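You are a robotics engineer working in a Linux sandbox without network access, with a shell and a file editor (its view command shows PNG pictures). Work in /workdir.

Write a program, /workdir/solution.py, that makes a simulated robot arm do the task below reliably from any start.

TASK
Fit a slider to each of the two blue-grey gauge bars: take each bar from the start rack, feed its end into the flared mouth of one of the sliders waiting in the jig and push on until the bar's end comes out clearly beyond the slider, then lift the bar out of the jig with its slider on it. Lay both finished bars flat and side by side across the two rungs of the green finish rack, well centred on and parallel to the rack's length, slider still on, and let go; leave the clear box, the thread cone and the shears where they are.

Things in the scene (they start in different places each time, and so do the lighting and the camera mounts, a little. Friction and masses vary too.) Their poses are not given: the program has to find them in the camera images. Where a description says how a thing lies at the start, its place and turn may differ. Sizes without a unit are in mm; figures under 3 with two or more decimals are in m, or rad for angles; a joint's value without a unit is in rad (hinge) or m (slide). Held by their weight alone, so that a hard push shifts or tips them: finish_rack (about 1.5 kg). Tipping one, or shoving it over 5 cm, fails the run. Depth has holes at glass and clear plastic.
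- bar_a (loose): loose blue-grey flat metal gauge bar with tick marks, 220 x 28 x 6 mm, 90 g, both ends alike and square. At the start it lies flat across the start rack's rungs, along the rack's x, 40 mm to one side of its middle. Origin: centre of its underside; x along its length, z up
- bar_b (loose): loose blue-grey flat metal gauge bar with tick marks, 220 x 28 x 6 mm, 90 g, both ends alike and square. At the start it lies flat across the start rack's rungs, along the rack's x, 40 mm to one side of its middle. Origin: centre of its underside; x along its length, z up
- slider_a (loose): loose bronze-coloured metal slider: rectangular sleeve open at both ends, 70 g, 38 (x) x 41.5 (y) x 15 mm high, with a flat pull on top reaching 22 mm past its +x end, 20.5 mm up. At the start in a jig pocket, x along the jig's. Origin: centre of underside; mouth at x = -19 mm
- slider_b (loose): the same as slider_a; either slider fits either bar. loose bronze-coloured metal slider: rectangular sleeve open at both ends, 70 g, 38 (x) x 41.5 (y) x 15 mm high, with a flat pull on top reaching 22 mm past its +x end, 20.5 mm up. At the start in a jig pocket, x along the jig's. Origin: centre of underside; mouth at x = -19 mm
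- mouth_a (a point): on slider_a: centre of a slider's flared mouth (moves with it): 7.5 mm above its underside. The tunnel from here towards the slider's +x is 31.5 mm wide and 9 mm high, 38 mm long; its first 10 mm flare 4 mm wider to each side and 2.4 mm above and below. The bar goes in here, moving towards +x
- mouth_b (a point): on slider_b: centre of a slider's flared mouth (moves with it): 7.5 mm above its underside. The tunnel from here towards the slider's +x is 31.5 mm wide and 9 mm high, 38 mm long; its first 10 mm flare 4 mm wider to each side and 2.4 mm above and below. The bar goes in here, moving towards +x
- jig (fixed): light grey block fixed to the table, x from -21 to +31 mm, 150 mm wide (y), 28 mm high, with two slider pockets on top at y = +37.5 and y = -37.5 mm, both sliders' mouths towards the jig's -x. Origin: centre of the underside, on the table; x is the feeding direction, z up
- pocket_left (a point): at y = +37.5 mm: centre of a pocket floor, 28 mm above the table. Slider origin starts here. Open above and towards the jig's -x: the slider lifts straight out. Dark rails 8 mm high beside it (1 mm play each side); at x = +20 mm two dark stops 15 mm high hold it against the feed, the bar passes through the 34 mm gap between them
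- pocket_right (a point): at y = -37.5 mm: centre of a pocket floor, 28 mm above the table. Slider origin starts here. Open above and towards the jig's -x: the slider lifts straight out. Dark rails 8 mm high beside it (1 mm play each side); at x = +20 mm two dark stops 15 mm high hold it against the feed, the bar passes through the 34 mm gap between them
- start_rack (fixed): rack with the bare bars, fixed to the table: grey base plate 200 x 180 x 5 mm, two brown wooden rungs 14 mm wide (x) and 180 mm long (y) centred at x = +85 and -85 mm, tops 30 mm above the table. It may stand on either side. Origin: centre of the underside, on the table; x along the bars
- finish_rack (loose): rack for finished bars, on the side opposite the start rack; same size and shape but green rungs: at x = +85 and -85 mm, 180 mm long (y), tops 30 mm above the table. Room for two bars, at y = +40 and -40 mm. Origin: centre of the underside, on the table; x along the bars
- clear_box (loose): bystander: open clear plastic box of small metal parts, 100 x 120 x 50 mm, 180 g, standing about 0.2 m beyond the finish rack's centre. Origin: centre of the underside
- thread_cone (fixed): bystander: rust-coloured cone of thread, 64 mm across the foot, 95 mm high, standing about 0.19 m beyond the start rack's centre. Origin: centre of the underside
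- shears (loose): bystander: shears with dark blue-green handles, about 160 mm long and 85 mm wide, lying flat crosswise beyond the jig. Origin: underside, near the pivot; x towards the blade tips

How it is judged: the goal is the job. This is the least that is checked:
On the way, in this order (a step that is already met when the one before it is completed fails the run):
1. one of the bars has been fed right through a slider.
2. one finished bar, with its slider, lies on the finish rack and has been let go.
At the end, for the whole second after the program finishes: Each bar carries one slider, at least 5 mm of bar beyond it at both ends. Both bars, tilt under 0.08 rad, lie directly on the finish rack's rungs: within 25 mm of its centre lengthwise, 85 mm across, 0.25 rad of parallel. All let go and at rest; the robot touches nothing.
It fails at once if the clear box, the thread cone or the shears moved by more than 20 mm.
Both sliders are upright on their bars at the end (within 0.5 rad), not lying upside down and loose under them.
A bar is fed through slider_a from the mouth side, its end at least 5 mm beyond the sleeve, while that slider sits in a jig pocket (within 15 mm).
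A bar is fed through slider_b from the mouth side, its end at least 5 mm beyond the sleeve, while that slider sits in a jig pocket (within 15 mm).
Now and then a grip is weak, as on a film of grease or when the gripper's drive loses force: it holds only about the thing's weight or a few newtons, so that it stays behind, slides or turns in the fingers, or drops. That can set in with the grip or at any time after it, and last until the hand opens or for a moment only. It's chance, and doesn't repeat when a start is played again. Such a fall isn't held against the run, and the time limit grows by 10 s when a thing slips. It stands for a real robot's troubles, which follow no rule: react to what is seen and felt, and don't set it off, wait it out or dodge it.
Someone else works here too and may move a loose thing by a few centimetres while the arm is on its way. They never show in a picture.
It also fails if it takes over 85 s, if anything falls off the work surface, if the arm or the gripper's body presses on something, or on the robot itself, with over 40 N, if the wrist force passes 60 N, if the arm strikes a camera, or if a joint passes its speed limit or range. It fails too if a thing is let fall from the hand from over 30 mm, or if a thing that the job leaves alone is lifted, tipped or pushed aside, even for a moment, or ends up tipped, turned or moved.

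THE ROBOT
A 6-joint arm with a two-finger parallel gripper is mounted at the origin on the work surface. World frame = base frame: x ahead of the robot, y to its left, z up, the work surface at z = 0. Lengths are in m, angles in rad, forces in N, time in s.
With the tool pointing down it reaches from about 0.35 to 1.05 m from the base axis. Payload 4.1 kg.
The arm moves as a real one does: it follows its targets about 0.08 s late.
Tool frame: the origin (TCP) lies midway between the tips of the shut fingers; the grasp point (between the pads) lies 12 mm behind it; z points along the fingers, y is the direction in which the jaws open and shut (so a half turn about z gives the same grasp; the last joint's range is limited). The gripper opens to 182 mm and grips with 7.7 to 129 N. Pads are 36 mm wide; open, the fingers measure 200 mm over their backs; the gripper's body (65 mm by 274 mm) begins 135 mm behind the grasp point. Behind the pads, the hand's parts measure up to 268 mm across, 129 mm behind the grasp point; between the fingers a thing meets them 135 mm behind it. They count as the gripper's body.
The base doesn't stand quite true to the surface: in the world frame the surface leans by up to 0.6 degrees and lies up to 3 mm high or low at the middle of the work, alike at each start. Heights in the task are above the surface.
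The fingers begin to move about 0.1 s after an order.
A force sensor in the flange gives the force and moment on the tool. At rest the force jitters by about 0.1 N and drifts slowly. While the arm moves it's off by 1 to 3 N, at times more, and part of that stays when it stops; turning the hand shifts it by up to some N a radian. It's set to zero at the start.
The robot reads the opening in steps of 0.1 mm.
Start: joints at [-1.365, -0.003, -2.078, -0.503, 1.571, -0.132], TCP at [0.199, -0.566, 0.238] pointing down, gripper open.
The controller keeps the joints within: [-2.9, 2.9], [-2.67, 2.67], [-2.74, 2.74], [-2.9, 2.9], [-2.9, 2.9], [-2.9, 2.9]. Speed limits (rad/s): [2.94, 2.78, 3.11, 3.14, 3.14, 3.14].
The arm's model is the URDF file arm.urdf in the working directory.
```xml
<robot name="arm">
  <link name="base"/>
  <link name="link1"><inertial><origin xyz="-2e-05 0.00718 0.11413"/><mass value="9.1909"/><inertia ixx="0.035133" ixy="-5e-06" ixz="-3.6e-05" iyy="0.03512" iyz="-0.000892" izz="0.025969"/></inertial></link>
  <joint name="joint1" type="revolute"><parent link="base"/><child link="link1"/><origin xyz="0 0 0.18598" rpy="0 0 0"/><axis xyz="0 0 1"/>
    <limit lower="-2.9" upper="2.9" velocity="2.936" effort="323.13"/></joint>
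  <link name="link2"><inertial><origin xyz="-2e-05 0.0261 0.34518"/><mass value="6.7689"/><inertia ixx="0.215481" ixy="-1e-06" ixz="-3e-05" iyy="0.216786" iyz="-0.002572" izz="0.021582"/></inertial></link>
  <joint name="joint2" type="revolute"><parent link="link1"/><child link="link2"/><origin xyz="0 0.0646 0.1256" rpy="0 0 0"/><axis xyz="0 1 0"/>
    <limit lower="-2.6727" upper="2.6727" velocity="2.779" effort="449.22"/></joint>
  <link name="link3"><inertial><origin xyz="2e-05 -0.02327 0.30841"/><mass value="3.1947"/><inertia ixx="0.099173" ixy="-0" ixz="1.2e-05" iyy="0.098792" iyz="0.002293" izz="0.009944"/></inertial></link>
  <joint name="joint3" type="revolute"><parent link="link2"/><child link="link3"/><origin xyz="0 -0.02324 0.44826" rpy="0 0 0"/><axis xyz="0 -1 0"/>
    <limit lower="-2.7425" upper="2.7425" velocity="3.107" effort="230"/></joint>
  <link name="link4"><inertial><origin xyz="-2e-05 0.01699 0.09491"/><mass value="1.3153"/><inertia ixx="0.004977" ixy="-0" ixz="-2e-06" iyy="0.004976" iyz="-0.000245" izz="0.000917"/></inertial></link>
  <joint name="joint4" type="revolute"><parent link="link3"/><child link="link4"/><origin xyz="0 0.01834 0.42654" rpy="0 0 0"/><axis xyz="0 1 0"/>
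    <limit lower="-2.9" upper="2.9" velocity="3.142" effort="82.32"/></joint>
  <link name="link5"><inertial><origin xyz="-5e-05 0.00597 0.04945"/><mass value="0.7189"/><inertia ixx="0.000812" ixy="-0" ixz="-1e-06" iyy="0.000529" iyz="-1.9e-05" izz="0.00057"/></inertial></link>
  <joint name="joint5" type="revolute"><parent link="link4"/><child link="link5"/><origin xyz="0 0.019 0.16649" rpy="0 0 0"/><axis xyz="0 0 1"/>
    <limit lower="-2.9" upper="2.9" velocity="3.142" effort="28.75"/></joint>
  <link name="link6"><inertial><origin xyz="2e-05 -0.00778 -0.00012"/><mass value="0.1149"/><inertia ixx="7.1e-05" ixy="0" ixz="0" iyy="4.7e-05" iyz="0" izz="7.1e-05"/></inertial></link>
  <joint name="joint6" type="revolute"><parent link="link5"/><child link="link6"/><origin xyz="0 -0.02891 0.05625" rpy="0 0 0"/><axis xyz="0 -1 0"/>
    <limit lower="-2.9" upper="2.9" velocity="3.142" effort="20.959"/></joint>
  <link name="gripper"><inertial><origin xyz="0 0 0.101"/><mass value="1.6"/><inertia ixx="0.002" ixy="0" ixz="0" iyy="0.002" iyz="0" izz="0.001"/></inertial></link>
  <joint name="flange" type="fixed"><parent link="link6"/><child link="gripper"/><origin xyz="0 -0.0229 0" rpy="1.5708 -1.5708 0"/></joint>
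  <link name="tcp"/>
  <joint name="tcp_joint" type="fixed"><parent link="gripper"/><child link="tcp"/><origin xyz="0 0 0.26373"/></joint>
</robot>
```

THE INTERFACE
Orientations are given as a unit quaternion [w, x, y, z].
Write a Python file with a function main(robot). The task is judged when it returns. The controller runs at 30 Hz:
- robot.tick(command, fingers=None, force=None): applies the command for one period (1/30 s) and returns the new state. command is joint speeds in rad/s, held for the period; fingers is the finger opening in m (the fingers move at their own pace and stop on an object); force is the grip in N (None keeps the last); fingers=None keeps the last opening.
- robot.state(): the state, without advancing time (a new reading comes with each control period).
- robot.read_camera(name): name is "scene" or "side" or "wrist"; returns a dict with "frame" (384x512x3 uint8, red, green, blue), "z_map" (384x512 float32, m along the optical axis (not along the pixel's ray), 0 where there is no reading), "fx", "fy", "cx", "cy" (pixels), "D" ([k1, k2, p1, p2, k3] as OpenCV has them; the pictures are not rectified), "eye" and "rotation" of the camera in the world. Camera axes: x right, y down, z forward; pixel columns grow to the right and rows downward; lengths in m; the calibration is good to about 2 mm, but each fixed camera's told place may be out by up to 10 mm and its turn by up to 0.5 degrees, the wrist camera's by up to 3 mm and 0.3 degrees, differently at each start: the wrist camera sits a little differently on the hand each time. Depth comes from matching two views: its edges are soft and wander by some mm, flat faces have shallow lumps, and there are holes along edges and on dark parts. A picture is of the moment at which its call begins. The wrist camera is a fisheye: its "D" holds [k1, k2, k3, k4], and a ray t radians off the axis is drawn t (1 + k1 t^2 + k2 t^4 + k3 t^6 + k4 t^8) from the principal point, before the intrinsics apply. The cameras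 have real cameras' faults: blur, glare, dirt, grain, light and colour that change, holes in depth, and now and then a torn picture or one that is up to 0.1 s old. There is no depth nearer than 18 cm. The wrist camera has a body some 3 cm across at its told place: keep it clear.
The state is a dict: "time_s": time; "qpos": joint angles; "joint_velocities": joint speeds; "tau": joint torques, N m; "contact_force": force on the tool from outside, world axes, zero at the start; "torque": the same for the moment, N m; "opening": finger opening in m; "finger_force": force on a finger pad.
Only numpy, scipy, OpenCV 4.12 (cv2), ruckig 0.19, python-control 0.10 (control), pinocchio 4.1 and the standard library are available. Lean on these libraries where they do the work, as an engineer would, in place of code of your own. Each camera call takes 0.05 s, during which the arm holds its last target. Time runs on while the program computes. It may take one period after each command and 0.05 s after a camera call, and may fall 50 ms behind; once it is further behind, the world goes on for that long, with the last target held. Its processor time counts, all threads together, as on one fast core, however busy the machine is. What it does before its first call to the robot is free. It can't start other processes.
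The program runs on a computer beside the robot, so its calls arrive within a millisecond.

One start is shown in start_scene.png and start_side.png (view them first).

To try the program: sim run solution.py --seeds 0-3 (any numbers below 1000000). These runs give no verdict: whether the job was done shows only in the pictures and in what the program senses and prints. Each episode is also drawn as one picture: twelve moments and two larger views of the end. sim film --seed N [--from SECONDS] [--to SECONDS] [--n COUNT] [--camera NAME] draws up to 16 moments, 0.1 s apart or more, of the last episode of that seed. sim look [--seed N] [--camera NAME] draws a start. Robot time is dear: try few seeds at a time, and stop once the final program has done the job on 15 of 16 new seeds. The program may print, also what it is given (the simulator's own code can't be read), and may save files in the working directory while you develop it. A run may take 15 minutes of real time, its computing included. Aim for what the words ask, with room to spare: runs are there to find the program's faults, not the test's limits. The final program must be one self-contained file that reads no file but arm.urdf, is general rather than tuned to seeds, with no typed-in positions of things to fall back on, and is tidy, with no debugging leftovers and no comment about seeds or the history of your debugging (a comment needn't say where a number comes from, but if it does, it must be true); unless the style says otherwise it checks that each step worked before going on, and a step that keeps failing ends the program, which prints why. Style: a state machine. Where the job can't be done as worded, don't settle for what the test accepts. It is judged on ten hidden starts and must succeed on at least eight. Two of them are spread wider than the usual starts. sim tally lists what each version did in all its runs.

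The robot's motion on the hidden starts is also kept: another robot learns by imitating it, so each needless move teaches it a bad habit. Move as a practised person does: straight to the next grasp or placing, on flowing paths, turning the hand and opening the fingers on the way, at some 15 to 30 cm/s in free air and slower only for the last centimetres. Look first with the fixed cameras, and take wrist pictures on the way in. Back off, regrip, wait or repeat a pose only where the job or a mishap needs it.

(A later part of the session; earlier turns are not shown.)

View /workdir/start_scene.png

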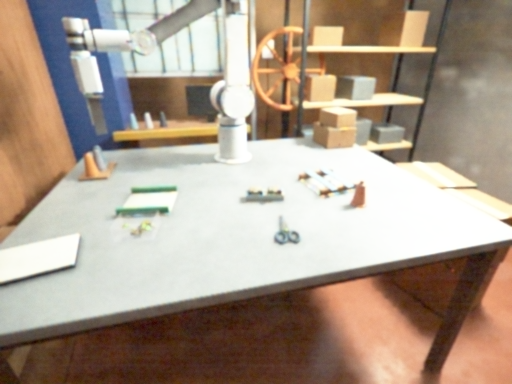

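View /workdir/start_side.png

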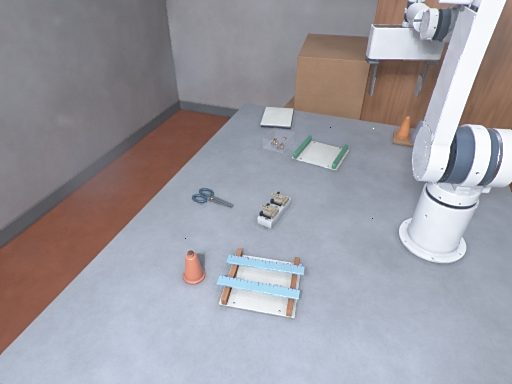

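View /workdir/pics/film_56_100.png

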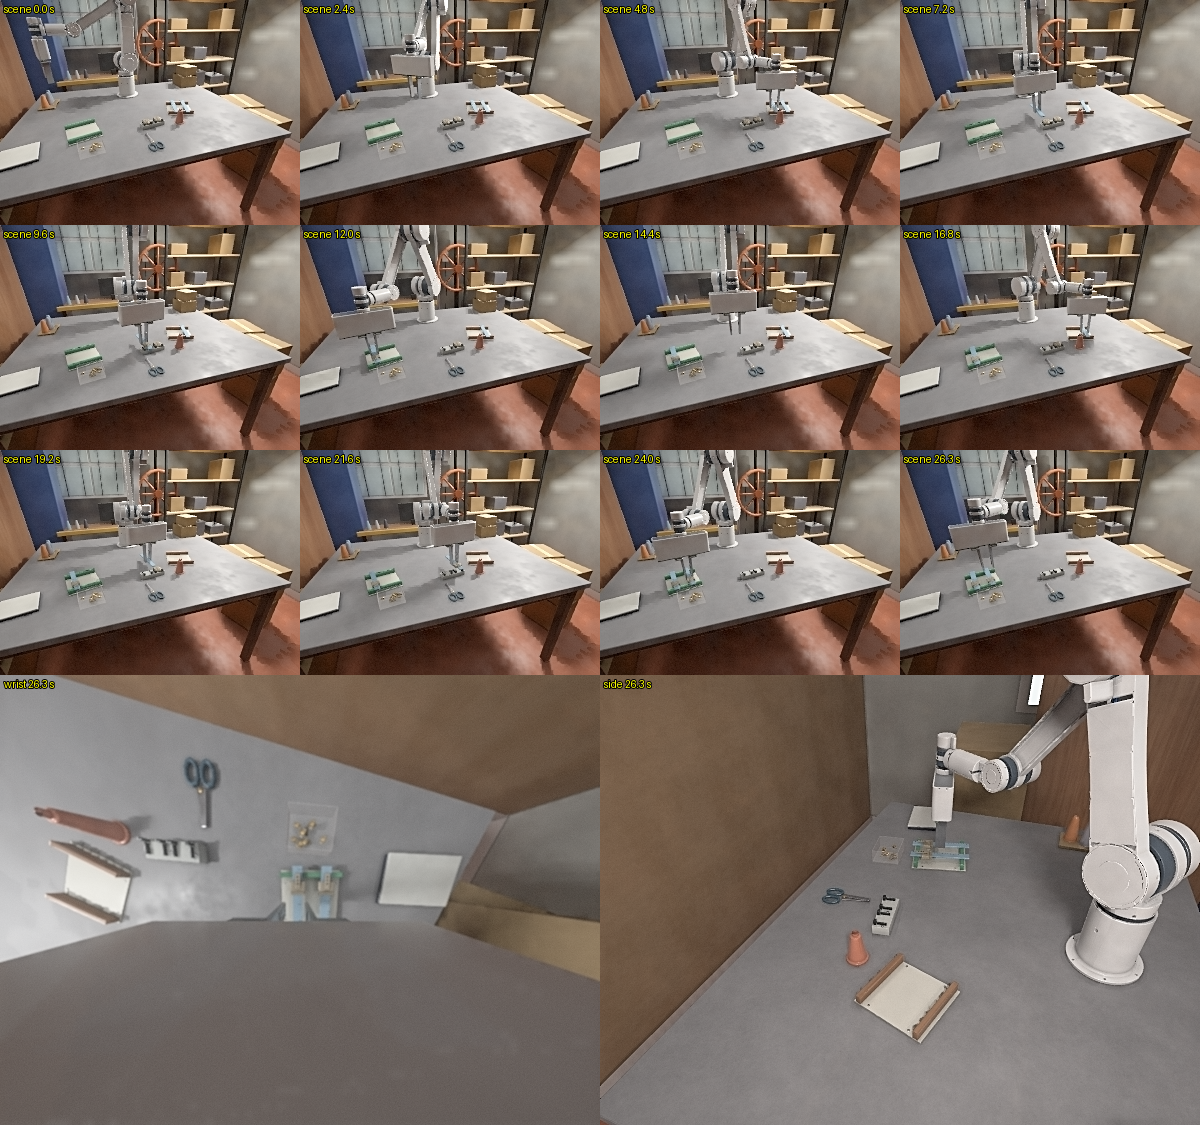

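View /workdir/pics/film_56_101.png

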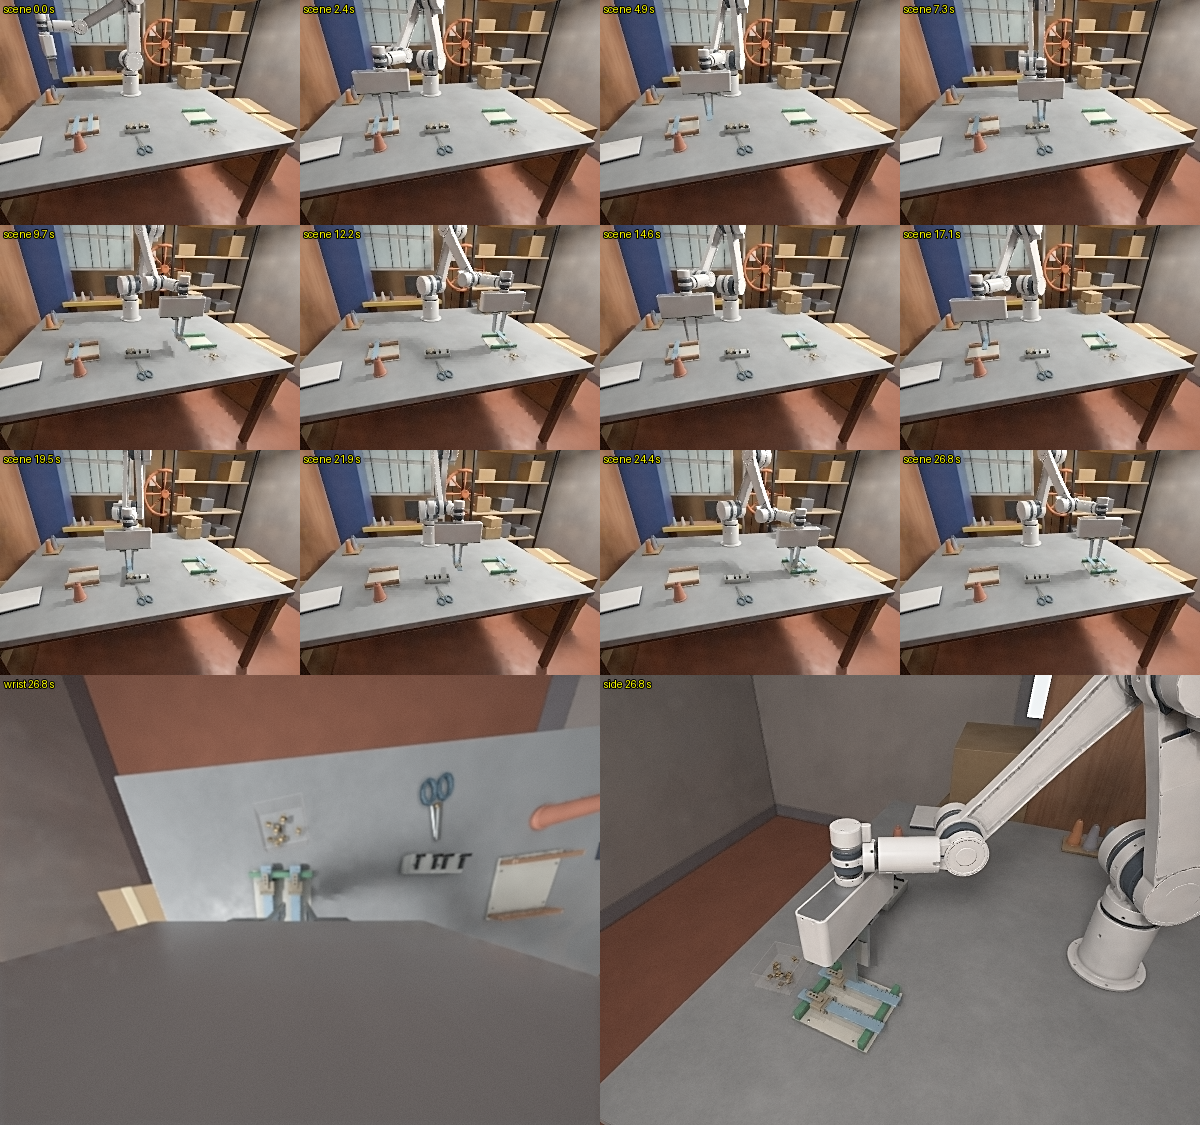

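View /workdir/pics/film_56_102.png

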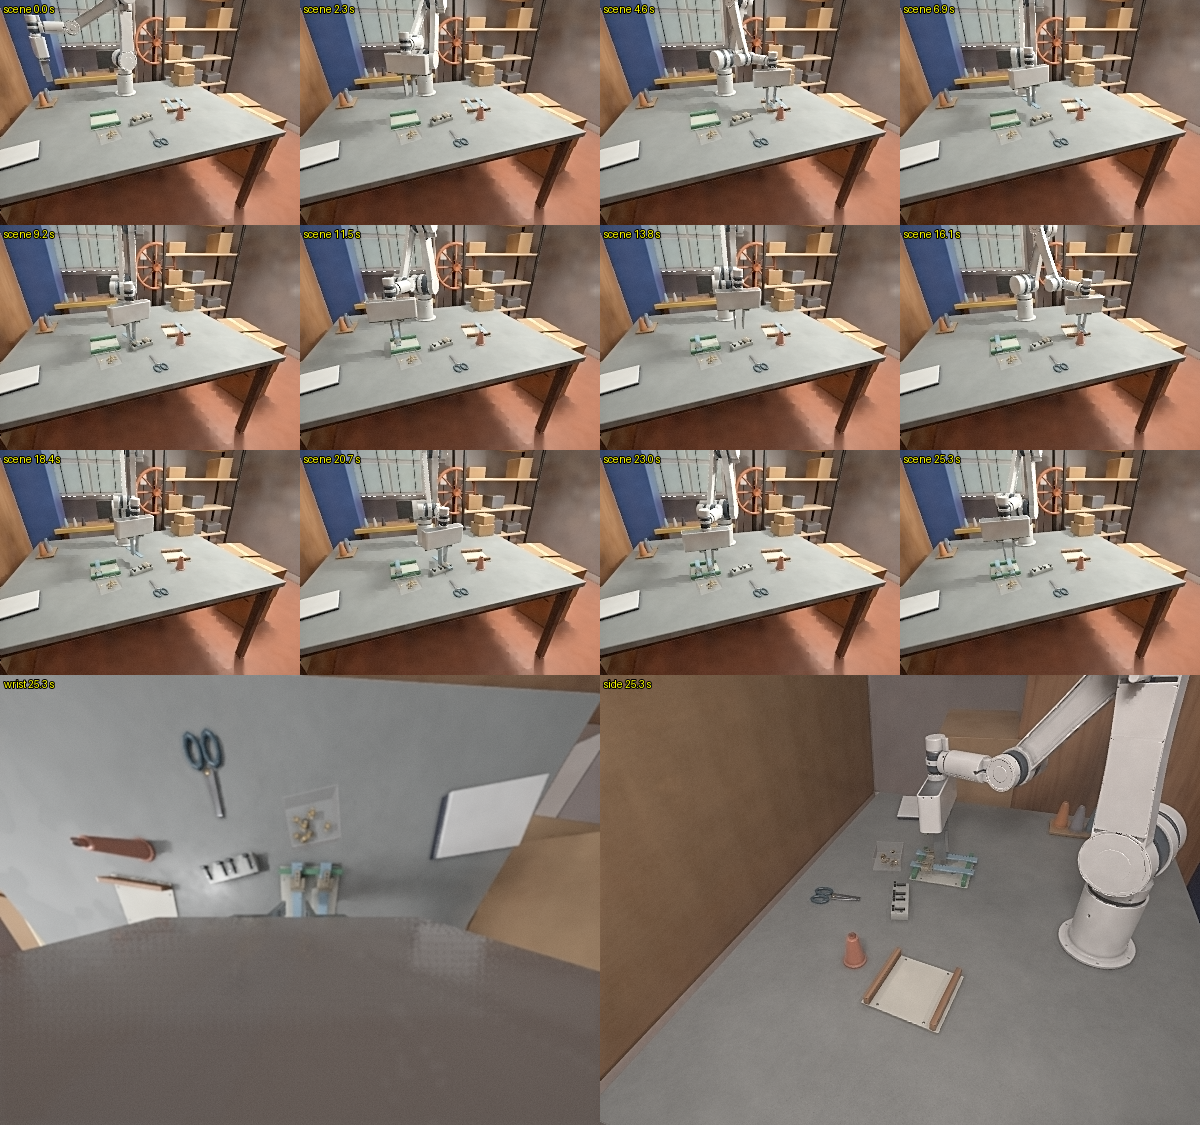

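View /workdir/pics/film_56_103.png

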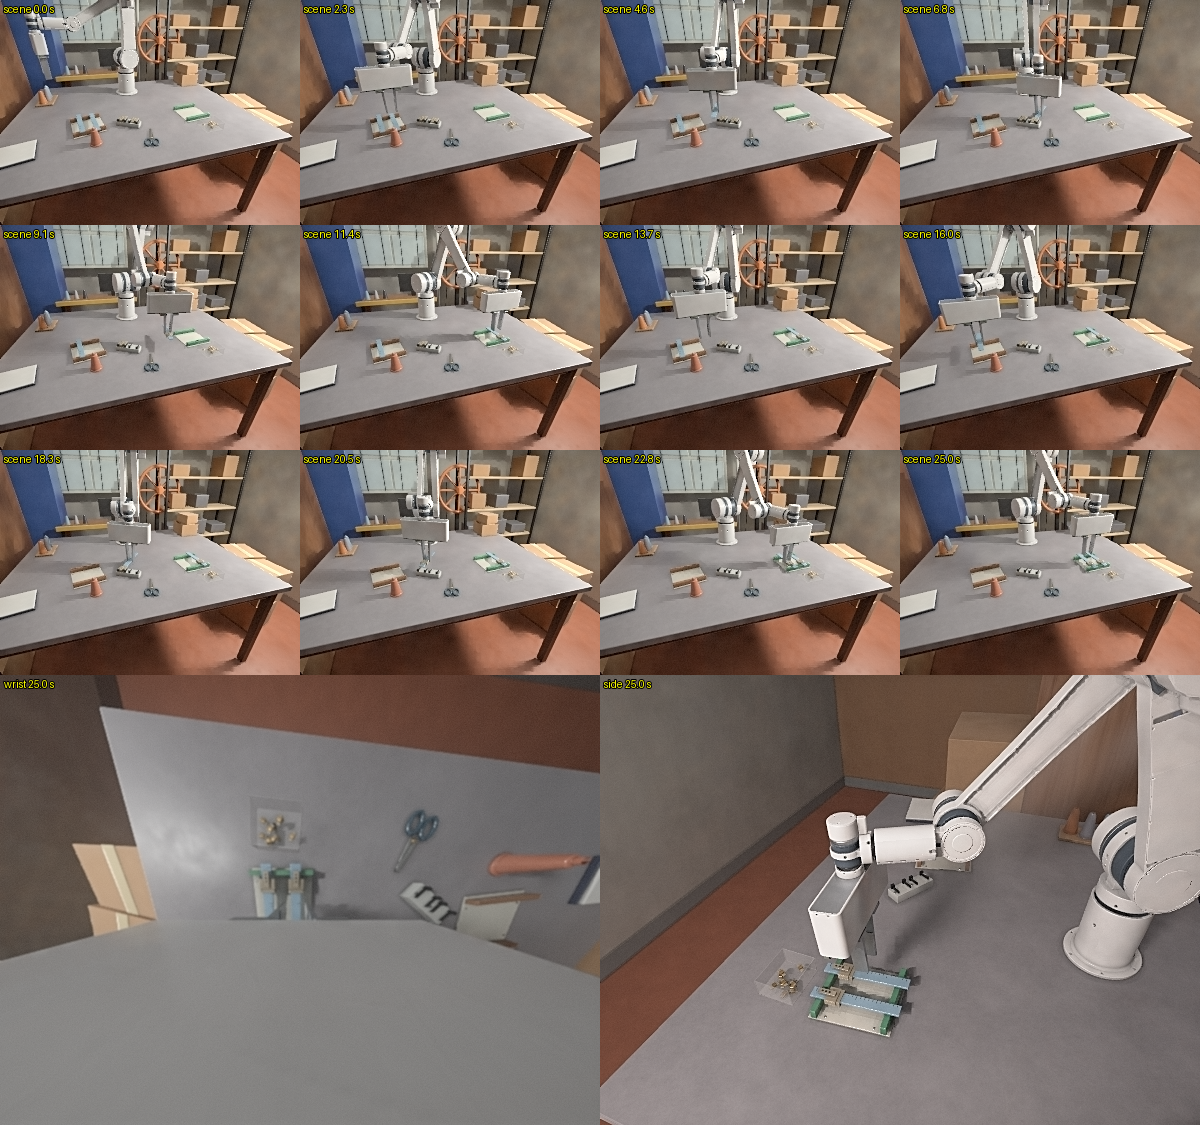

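```bash
cd /workdir && cat > dev/sum.py <<'EOF'
import sys,re
cur=[]
for l in sys.stdin:
    t=l.strip()
    m=re.fullmatch(r'([\d.]+) s  (\w+)',t)
    if m:cur.append(m[2]+' '+m[1]);continue
    if cur:print('   ',' | '.join(cur));cur=[]
    if not t.startswith('printed'):print(l.rstrip().replace('(forces smoothed over 0.04 s; joint_speed as a share of its limit)',''))
EOF
sim run solution.py --seeds 104-109 | tee dev/final2.txt | python3 dev/sum.py
```

```text
seed 104: ran (23.55 s, 0.25 s of it while the program computed)
  peaks : {'wrist_N': 3.93, 'joint_speed': 0.22}
    survey 0.0 | pick 0.3 | align 5.0 | push 7.0 | place 9.2 | inspect 11.4 | pick 11.7 | align 15.3 | push 17.1 | place 19.3 | inspect 21.4
     22.2 s  done: both bars lie on the finish rack with their sliders on
seed 105: ran (24.86 s, 0.24 s of it while the program computed)
  peaks : {'wrist_N': 3.89, 'joint_speed': 0.2}
    survey 0.0 | pick 0.3 | align 5.3 | push 7.3 | place 9.5 | inspect 11.9 | pick 12.2 | align 16.2 | push 18.1 | place 20.3 | inspect 22.7
     23.6 s  done: both bars lie on the finish rack with their sliders on
seed 106: ran (27.82 s, 0.25 s of it while the program computed)
  peaks : {'wrist_N': 3.93, 'joint_speed': 0.3}
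    survey 0.0 | pick 0.3 | align 3.6 | push 5.8
      8.8 s  push failed: the bar has slipped on being lifted
    regrip 8.8 | pick 10.1 | push 12.2 | place 12.8 | inspect 15.0 | pick 15.3 | align 19.2 | push 21.4 | place 23.6 | inspect 25.7
     26.5 s  done: both bars lie on the finish rack with their sliders on
seed 107: ran (27.15 s, 0.25 s of it while the program computed)
  peaks : {'wrist_N': 3.68, 'joint_speed': 0.35}
    survey 0.0 | pick 0.3 | align 5.6 | push 8.1 | place 10.3 | inspect 12.9 | pick 13.2 | align 17.9 | push 20.3 | place 22.5 | inspect 24.9
     25.9 s  done: both bars lie on the finish rack with their sliders on
seed 108: ran (26.23 s, 0.22 s of it while the program computed)
  peaks : {'wrist_N': 4.0, 'joint_speed': 0.26}
    survey 0.0 | pick 0.3 | align 5.2 | push 7.1 | place 9.3 | inspect 12.0 | pick 12.3 | align 16.6 | push 19.2 | place 21.4 | inspect 24.0
     24.9 s  done: both bars lie on the finish rack with their sliders on
seed 109: ran (25.92 s, 0.24 s of it while the program computed)
  peaks : {'wrist_N': 3.78, 'joint_speed': 0.2}
    survey 0.0 | pick 0.3 | align 3.6 | push 6.5 | place 8.7 | inspect 11.1 | pick 11.5 | align 16.4 | push 19.3 | place 21.5 | inspect 23.7
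     24.6 s  done: both bars lie on the finish rack with their sliders on
seed 104 drawn, picture: /workdir/pics/film_62_104.png
seed 105 drawn, picture: /workdir/pics/film_62_105.png
seed 106 drawn, picture: /workdir/pics/film_62_106.png
seed 107 drawn, picture: /workdir/pics/film_62_107.png
seed 108 drawn, picture: /workdir/pics/film_62_108.png
seed 109 drawn, picture: /workdir/pics/film_62_109.png
6 run
```

```bash
cd /workdir && sim run solution.py --seeds 110-115 | tee dev/final3.txt | python3 dev/sum.py
```

```bash
cd /workdir && cat > dev/ends.py <<'EOF'
import sys,cv2,glob,numpy as np
rows=[]
for s in sys.argv[1:]:
    f=sorted(glob.glob(f'pics/film_*_{s}.png'))[-1];im=cv2.imread(f)[675:]
    a=im[60:260,170:430];a=cv2.resize(a,(390,300),interpolation=cv2.INTER_CUBIC)
    b=im[100:400,720:1080]
    r=np.hstack([a,b]);cv2.putText(r,s,(5,20),0,.7,(0,255,255),2);rows.append(r)
cv2.imwrite('pics/ends.png',np.vstack([np.hstack(rows[i:i+2]) for i in range(0,len(rows),2)]))
EOF
python3 dev/ends.py 104 105 106 107 108 109
```

View /workdir/pics/ends.png

```text
seed 110: ran (24.81 s, 0.26 s of it while the program computed)
  peaks : {'wrist_N': 3.95, 'joint_speed': 0.21}
    survey 0.0 | pick 0.3 | align 3.9 | push 6.2 | place 8.4 | inspect 11.0 | pick 11.3 | align 15.7 | push 17.9 | place 20.1 | inspect 22.7
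     23.5 s  done: both bars lie on the finish rack with their sliders on
seed 111: ran (26.23 s, 0.25 s of it while the program computed)
  peaks : {'wrist_N': 3.67, 'joint_speed': 0.25}
    survey 0.0 | pick 0.3 | align 5.1 | push 7.4 | place 9.6 | inspect 12.3 | pick 12.6 | align 17.1 | push 19.3 | place 21.5 | inspect 24.1
     24.9 s  done: both bars lie on the finish rack with their sliders on
seed 112: ran (25.48 s, 0.27 s of it while the program computed)
  peaks : {'wrist_N': 4.2, 'joint_speed': 0.34}
    survey 0.0 | pick 0.3 | align 5.4 | push 7.6 | place 9.8 | inspect 12.2 | pick 12.5 | align 16.7 | push 18.8 | place 21.0 | inspect 23.3
     24.2 s  done: both bars lie on the finish rack with their sliders on
seed 113: ran (30.65 s, 0.25 s of it while the program computed)
  peaks : {'wrist_N': 6.79, 'joint_speed': 0.32}
    survey 0.0 | pick 0.3 | align 5.3 | push 7.8
     10.8 s  push failed: the bar has slipped on being lifted
    regrip 10.8 | pick 12.2 | push 14.3 | place 14.9 | inspect 17.0 | pick 17.3 | align 21.6 | push 24.3 | place 26.5 | inspect 28.4
     29.4 s  done: both bars lie on the finish rack with their sliders on
seed 114: ran (28.02 s, 0.23 s of it while the program computed)
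  peaks : {'wrist_N': 18.72, 'joint_speed': 0.41}
    survey 0.0 | pick 0.3 | align 3.5 | push 5.8
      8.8 s  push failed: the bar has slipped on being lifted
    regrip 8.8 | pick 10.1
     11.6 s  pick failed: an unexpected force of 22 N
    search 11.6
     11.7 s  search failed: an unexpected force of 22 N
    search 11.7 | place 12.0 | inspect 14.6 | pick 14.9 | align 19.1 | push 21.5 | place 23.7 | inspect 25.8
     26.7 s  done: both bars lie on the finish rack with their sliders on
seed 115: ran (23.84 s, 0.23 s of it while the program computed)
  peaks : {'wrist_N': 3.78, 'joint_speed': 0.26}
    survey 0.0 | pick 0.3 | align 3.8 | push 5.6 | place 7.8 | inspect 10.4 | pick 10.7 | align 15.0 | push 16.9 | place 19.1 | inspect 21.7
     22.5 s  done: both bars lie on the finish rack with their sliders on
seed 110 drawn, picture: /workdir/pics/film_68_110.png
seed 111 drawn, picture: /workdir/pics/film_68_111.png
seed 112 drawn, picture: /workdir/pics/film_68_112.png
seed 113 drawn, picture: /workdir/pics/film_68_113.png
seed 114 drawn, picture: /workdir/pics/film_68_114.png
seed 115 drawn, picture: /workdir/pics/film_68_115.png
6 run
```

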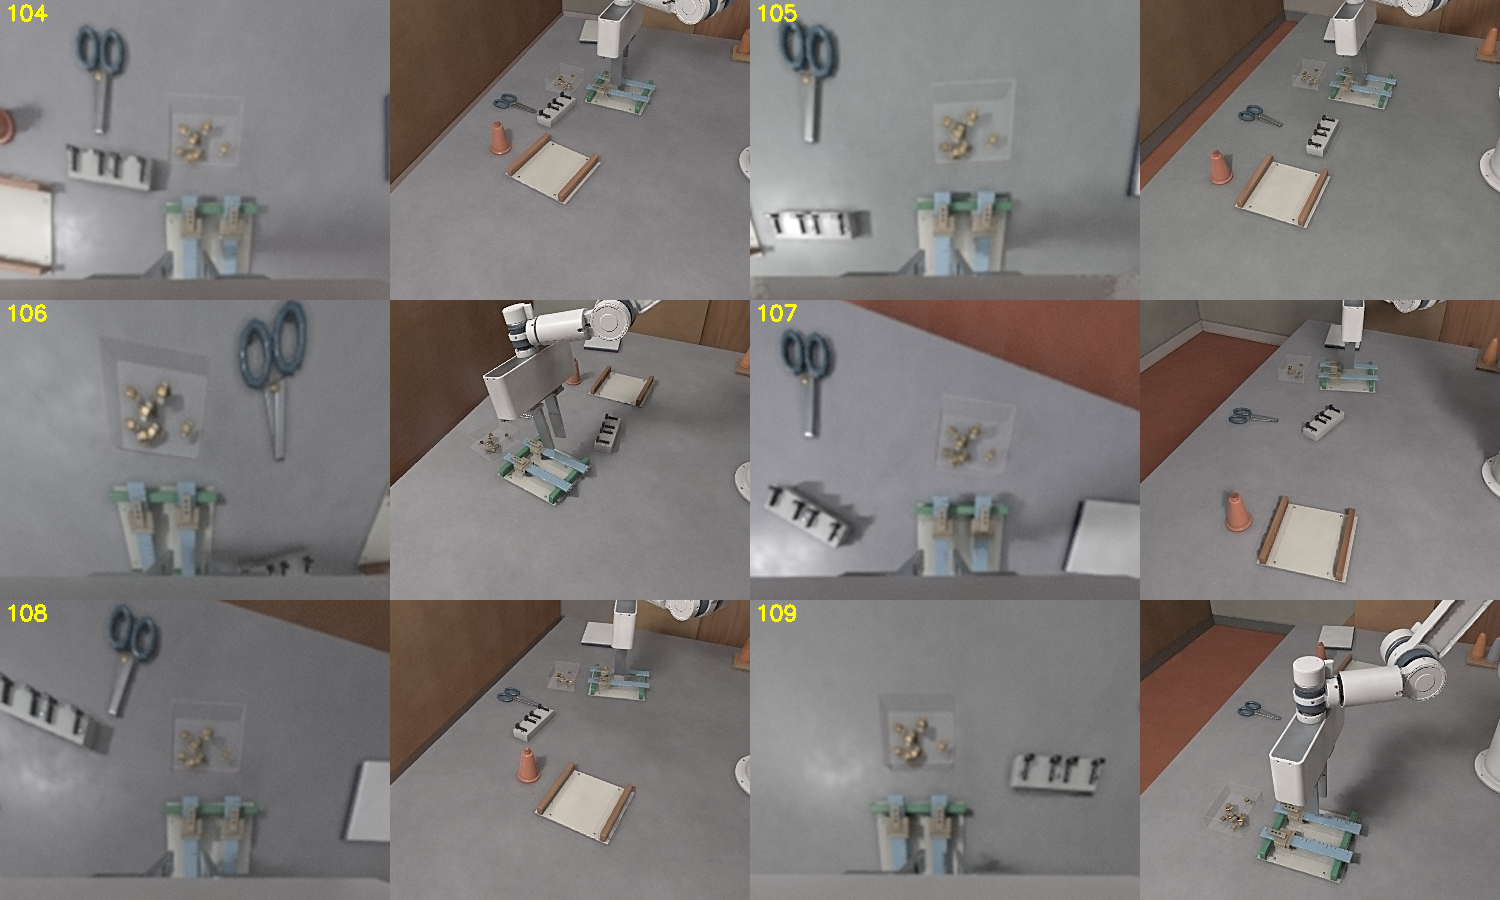

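```bash
cd /workdir && python3 dev/ends.py 110 111 112 113 114 115; sim film --seed 114 --from 7.6 --to 12.6 --n 16 --camera side; sim film --seed 114 --from 7.6 --to 12.6 --n 16 --camera wrist; sim tally | tail -30
```

View /workdir/pics/ends.png

```text
picture: /workdir/pics/part_3_114.png
picture: /workdir/pics/part_4_114.png
versions 1-1: 4 runs
version 2, dev/cap0.py: 12 runs, on seeds 0-11; peak wrist force 0 N, highest fall 0 mm, largest shift of a thing to be left alone 0 mm
version 3, dev/cap1.py: 3 runs, on seeds 0-2; peak wrist force 4 N, highest fall 0 mm, largest shift of a thing to be left alone 0 mm
version 4, dev/rec.py: 6 runs, on seeds 0-3; peak wrist force 19 N, highest fall 1 mm, largest shift of a thing to be left alone 0 mm
version 5, dev/rec.py: 4 runs, on seeds 3-6; peak wrist force 21 N, highest fall 1 mm, largest shift of a thing to be left alone 0 mm
version 6, dev/rec_short.py: 1 runs, on seeds 6; peak wrist force 5 N, highest fall 1 mm, largest shift of a thing to be left alone 0 mm
version 7, dev/ia.py: 2 runs, on seeds 4; peak wrist force 67 N, highest fall 63 mm, largest shift of a thing to be left alone 0 mm
version 8, dev/ib.py: 1 runs, on seeds 6; peak wrist force 17 N, highest fall 6 mm, largest shift of a thing to be left alone 0 mm
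version 9, dev/rec.py: 16 runs, on seeds 7-22; peak wrist force 36 N, highest fall 1 mm, largest shift of a thing to be left alone 0 mm
version 10, dev/ia.py: 1 runs, on seeds 12; peak wrist force 4 N, highest fall 28 mm, largest shift of a thing to be left alone 0 mm
version 11, dev/ib.py: 1 runs, on seeds 9; peak wrist force 4 N, highest fall 59 mm, largest shift of a thing to be left alone 0 mm
version 12, dev/ic.py: 1 runs, on seeds 14; peak wrist force 6 N, highest fall 2 mm, largest shift of a thing to be left alone 0 mm
version 13, solution.py as it stands: 16 runs, on seeds 100-115; peak wrist force 19 N, highest fall 1 mm, largest shift of a thing to be left alone 0 mm
```

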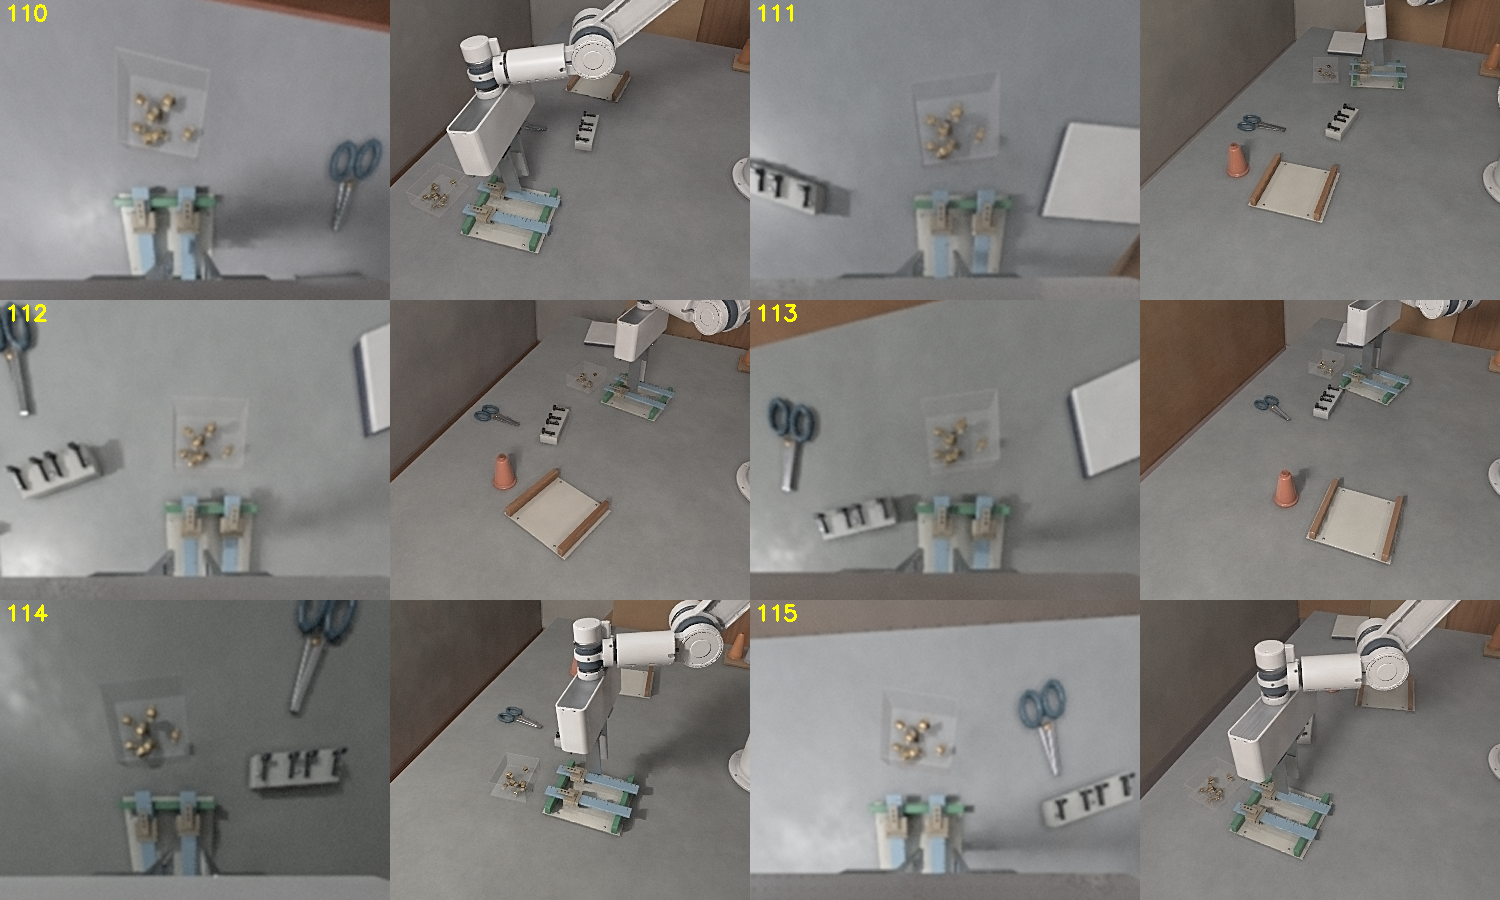

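View /workdir/pics/part_3_114.png

View /workdir/pics/part_4_114.png

```bash
cd /workdir && grep -n -B12 -A14 "slipped on being lifted" dev/all.txt | tail -120
```

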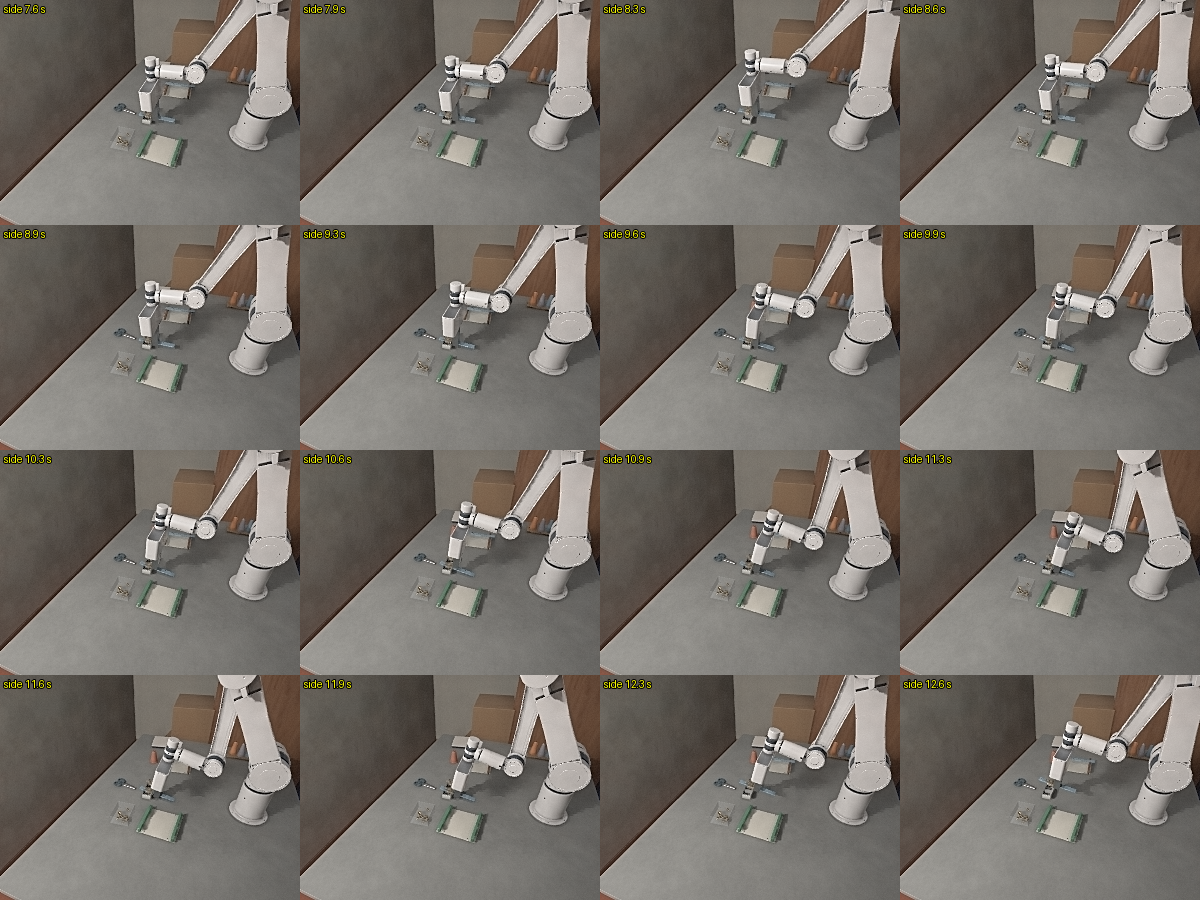

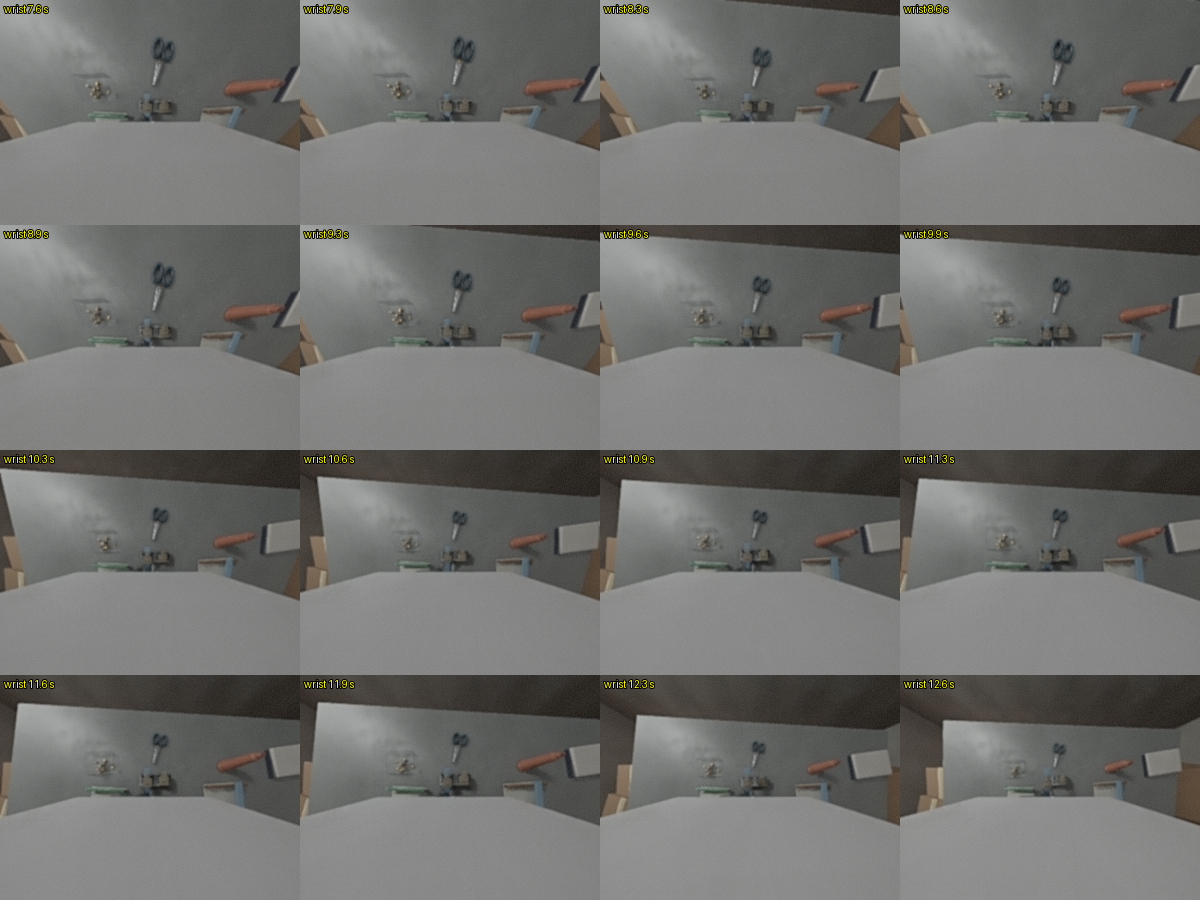

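```text
508-       seen [ 511.5 -278.9   19.   -60.     5.5]
509-       held [-5.4  1.  13.4 -2.2  0.2] None
510-       held [-5.4  1.  13.3 -2.4 -1.7] None
511-     15.2 s  align
512-       held [-5.5  1.  13.4 -2.1  0.6] None
513-       seen [ 490.6   31.1   22.7 -127.9   -0.6]
514-       held [-5.7  1.  13.3 -2.4 -1.3] None
515-       seen [ 491.2   30.6   23.1 -127.6    1.3]
516-       held [-5.6  1.  13.3 -2.5 -0.7] None
517-     17.2 s  push
518-       held [-5.4  1.  13.3 -2.4 -1. ] 0.05000000000000021
519-       held [-5.7  1.  11.7 -2.1 34.3] 0.05200000000000021
520:     21.1 s  push failed: the bar has slipped on being lifted
521-     21.1 s  search
522-       grasp 0.0 0 0 0.0
523-     22.4 s  pick
524-       seen [ 594.3   17.7   14.9 -126.6 -211.5]
525-       seen [ 594.8   17.4   14.9 -125.9 -211.8]
526-       held [-5.6  1.  13.4 -2.4 -5. ] 0.04900000000000021
527-     25.1 s  push
528-       held [-5.7  1.  13.5 -2.3  0.5] 0.04900000000000021
529-       held [-5.7  1.  13.3 -2.4 -3.1] 0.05000000000000021
530-     25.6 s  place
531-       held [-5.6  1.  13.4 -2.3 -1. ] 0.05000000000000021
532-       seen [455.6 259.8  21.4 223.6   1. ]
533-       held [-5.7  1.  13.5 -2.2  0.3] 0.04900000000000021
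534-       seen [ 4.567e+02  2.588e+02  2.160e+01  2.229e+02 -3.000e-01]
--
653-       seen [ 514.4 -234.    19.5 -261.2   99.1]
654-       held [ -4.8   1.9  11.5  -3.5 -99.1] None
655-       held [  -4.9    2.    11.4   -4.  -101.8] None
656-      3.8 s  align
657-       held [  -4.6    2.1   11.5   -4.6 -100.5] None
658-       seen [396.8 -47.   23.4  65.7 100.5]
659-       held [  -4.9    2.1   11.4   -5.5 -101. ] None
660-       seen [397.6 -46.4  23.6  59.8 101. ]
661-       held [  -4.8    2.1   11.4   -6.3 -100. ] None
662-      5.7 s  push
663-       held [ -4.9   2.2  11.7  -6.6 -98. ] 0.05000000000000021
664-       held [ -4.7   2.2   9.7  -6.8 -61.8] 0.05200000000000021
665:      9.5 s  push failed: the bar has slipped on being lifted
666-      9.5 s  search
667-       grasp 0.0 0 0 0.0
668-     10.8 s  pick
669-       seen [ 505.4  -40.7   13.4   66.7 -215.7]
670-       seen [ 502.9  -40.8   12.9   61.8 -221.7]
671-       held [-3.6  2.2 13.7 -6.8  3.4] 0.05000000000000021
672-     13.6 s  push
673-       held [-3.8  2.2 13.6 -6.8  1.8] 0.05100000000000021
674-       held [-3.6  2.2 13.7 -7.2  4.2] 0.05000000000000021
675-     14.2 s  place
676-       held [-3.6  2.2 13.5 -7.6  0.1] 0.05100000000000021
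677-       seen [ 4.226e+02  4.242e+02  2.080e+01  3.410e+01 -1.000e-01]
678-       held [-3.7  2.3 13.6 -7.7  0.9] 0.05200000000000021
679-       seen [422.5 424.6  20.9  36.5  -0.9]
--
1011-       seen [ 610.3 -265.3   17.4  196.3    2.1]
1012-       held [-5.   0.2 13.7  1.8 -1.7] None
1013-       held [-4.9  0.3 13.7  0.5 -0.8] None
1014-      3.9 s  align
1015-       held [-4.8  0.2 13.6  1.8 -2.7] None
1016-       seen [521.5  22.5  21.5 502.5   2.7]
1017-       held [-5.   0.1 13.8  3.1 -0.3] None
1018-       seen [5.225e+02 2.130e+01 2.130e+01 5.052e+02 3.000e-01]
1019-       held [-4.8  0.2 13.8  1.8  1.2] None
1020-      6.0 s  push
1021-       held [-4.8  0.2 13.7  1.8 -0.8] 0.05000000000000021
1022-       held [-4.8  0.2 13.8  1.8  0.9] 0.05200000000000021
1023:      9.1 s  push failed: the bar has slipped on being lifted
1024-      9.1 s  regrip
1025-     10.3 s  pick
1026-       grasp 0.0 0 0 0.0
1027-       seen [ 613.5   70.6   13.5  520.5 -218.1]
1028-       seen [ 613.4   70.5   13.3  520.4 -220.5]
1029-       held [-2.9  0.2 14.   1.8  0.2] 0.04800000000000021
1030-     12.5 s  push
1031-       held [-3.1  0.2 13.9  1.7 -1.6] 0.04700000000000021
1032-       held [-3.   0.2 14.   1.3  0.6] 0.04800000000000021
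1033-     13.1 s  place
1034-       held [-3.1  0.2 13.9  0.8  0.8] 0.04900000000000021
1035-       seen [496.3 313.1  19.7 135.9  -0.8]
1036-       held [-3.3  0.2 14.  -0.   0. ] 0.04900000000000021
1037-       seen [496.8 312.8  19.8 137.1  -0. ]
1038-     15.3 s  inspect
1039-       laid [-1.3 39.6  0.2 -5.1 -3. ] 0.04900000000000021
1040-     15.6 s  pick
1041-       grasp 0.0 0 0 0.0
1042-       seen [ 6.257e+02 -3.434e+02  1.740e+01  2.288e+02 -5.000e-01]
1043-       seen [ 6.249e+02 -3.432e+02  1.730e+01  2.183e+02 -3.000e-01]
1044-       held [-4.7  0.2 13.5 -0.5  1.6] None
1045-       held [-4.8  0.2 13.5 -0.7  1.5] None
1046:     20.7 s  pick failed: the bar has slipped on being lifted
1047-     20.7 s  regrip
1048-     21.2 s  pick
1049-       grasp 0.0 0 0 0.0
1050-       seen [ 625.3 -343.5   17.5  218.8    2.1]
1051-       seen [ 625.6 -343.4   17.3  217.3   -2.2]
1052-       held [-5.4  0.2 13.4 -0.8  1.2] None
1053-       held [-5.3  0.2 13.3 -1.3  1.4] None
1054-     22.7 s  align
1055-       held [-5.1  0.2 13.5 -1.9  2.8] None
1056-       seen [558.5 -44.5  21.6 512.8  -2.8]
1057-       held [-5.4  0.2 13.6 -1.8  5.6] None
1058-       seen [558.9 -44.5  21.5 512.7  -5.6]
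1059-       held [-5.4  0.2 13.4 -1.9  1.7] None
1060-     24.8 s  push
```

```bash
cd /workdir && for a in "114 7.9 8.5" "106 7.9 8.5" "113 9.9 10.5"; do set -- $a; sim film --seed $1 --from $2 --to $3 --n 4 --camera side; done; python3 - <<'P'
import glob,cv2
for f in sorted(glob.glob('/workdir/pics/part_*')):print(f,cv2.imread(f).shape)
P
python3 - <<'P'
import pickle,glob,numpy as np
for f in sorted(glob.glob('/workdir/data/r_*.pkl')):
    o=pickle.load(open(f,'rb'));L=o['log']
    t=np.array([l[2]['time_s'] for l in L]);ff=np.array([l[2]['finger_force'] for l in L]);op=np.array([l[2]['opening'] for l in L])
    w=(abs(op-.028)<.0008)&(ff<12)
    idx=np.flatnonzero(w)
    if len(idx):
        runs=[r for r in np.split(idx,np.flatnonzero(np.diff(idx)>1)+1) if len(r)>3]
        if runs:print(f[-14:],[(round(t[r[0]],1),round(t[r[-1]],1),round(float(np.median(ff[r])),1)) for r in runs])
P
```

```text
picture: /workdir/pics/part_5_114.png
picture: /workdir/pics/part_6_106.png
picture: /workdir/pics/part_7_113.png
/workdir/pics/part_0_0.png (600, 1200, 3)
/workdir/pics/part_1_6.png (900, 1200, 3)
/workdir/pics/part_2_16.png (675, 1200, 3)
/workdir/pics/part_3_114.png (900, 1200, 3)
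/workdir/pics/part_4_114.png (900, 1200, 3)
/workdir/pics/part_5_114.png (900, 1200, 3)
/workdir/pics/part_6_106.png (900, 1200, 3)
/workdir/pics/part_7_113.png (900, 1200, 3)
ta/r_79786.pkl [(np.float64(19.7), np.float64(20.8), 10.6)]
```

```bash
cd /workdir && python3 - <<'P'
import cv2,numpy as np
rows=[]
for f,(x,y) in (('part_5_114',(310,230)),('part_6_106',(310,230)),('part_7_113',(310,200))):
    im=cv2.imread(f'pics/{f}.png')
    rows.append(np.hstack([cv2.resize(im[r*450+y-75:r*450+y+75,c*600+x-90:c*600+x+90],None,fx=2.2,fy=2.2,interpolation=cv2.INTER_CUBIC) for r in (0,1) for c in (0,1)]))
cv2.imwrite('pics/s.png',np.vstack(rows))
P
```

View /workdir/pics/s.png

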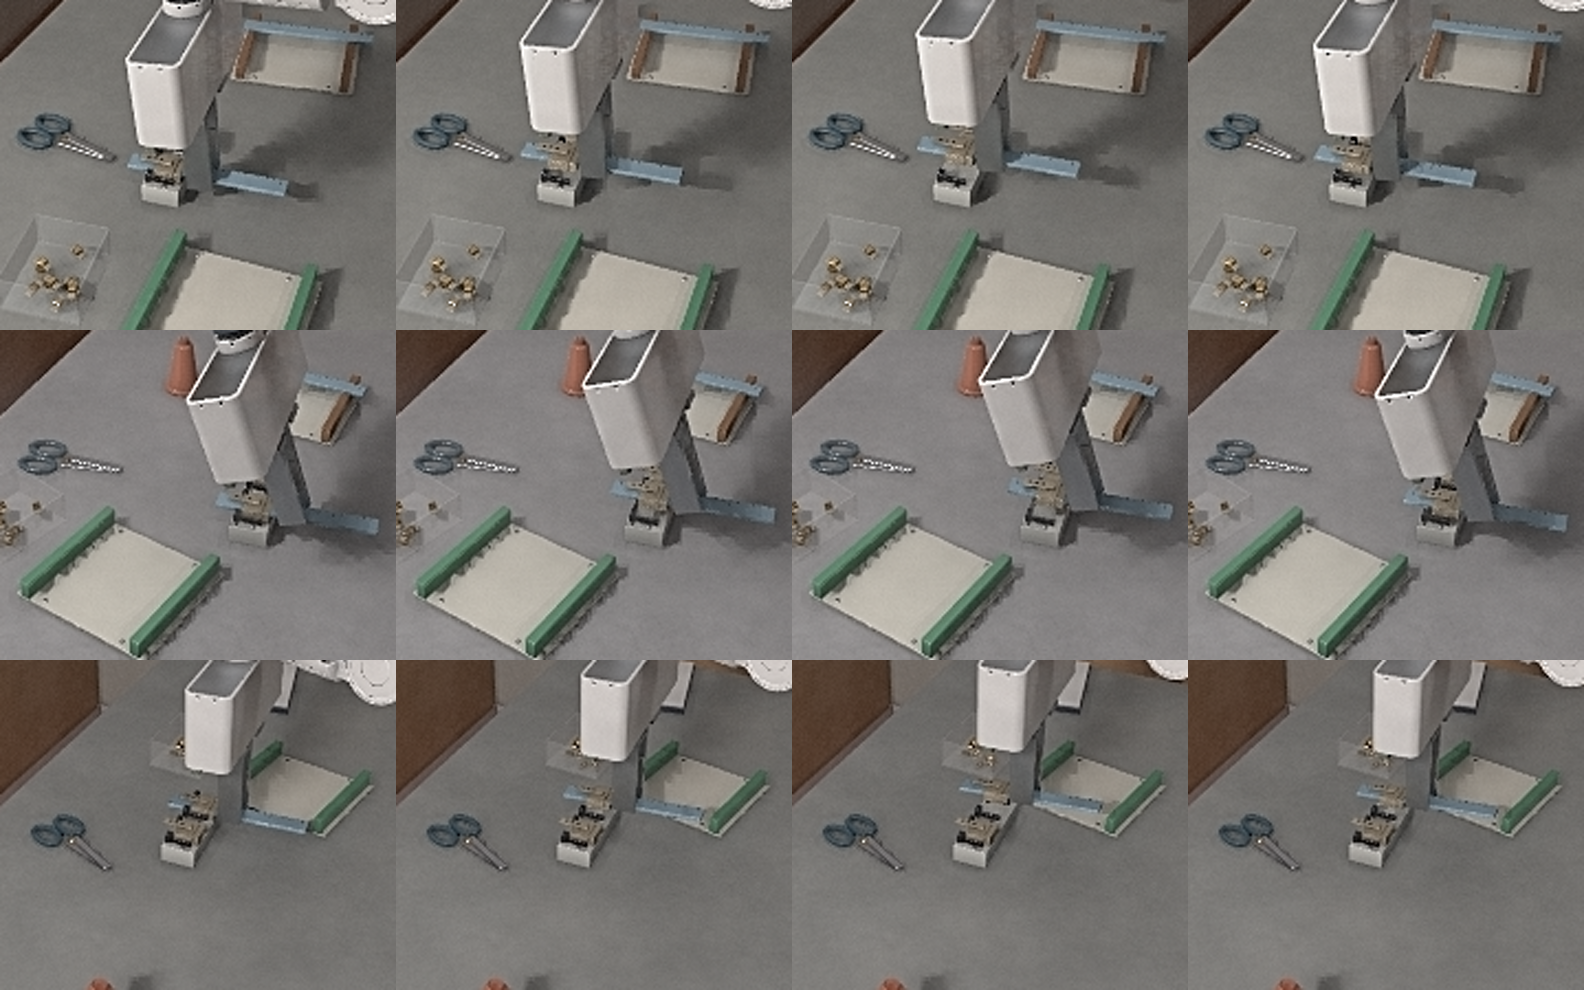

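```bash
cd /workdir && grep -n -i -E "seed|debug|todo|open\(|pickle|imwrite" solution.py; grep -n -E "^(import|from) " solution.py; sim tally | tail -1; cat dev/final[123].txt | grep -c "done: both"
```

```text
9:from collections import Counter, deque
10:from dataclasses import dataclass
12:import cv2
13:import numpy as np
14:import pinocchio as pin
15:from ruckig import InputParameter, OutputParameter, Result, Ruckig, Synchronization, Trajectory
version 13, solution.py as it stands: 16 runs, on seeds 100-115; peak wrist force 19 N, highest fall 1 mm, largest shift of a thing to be left alone 0 mm
16
```

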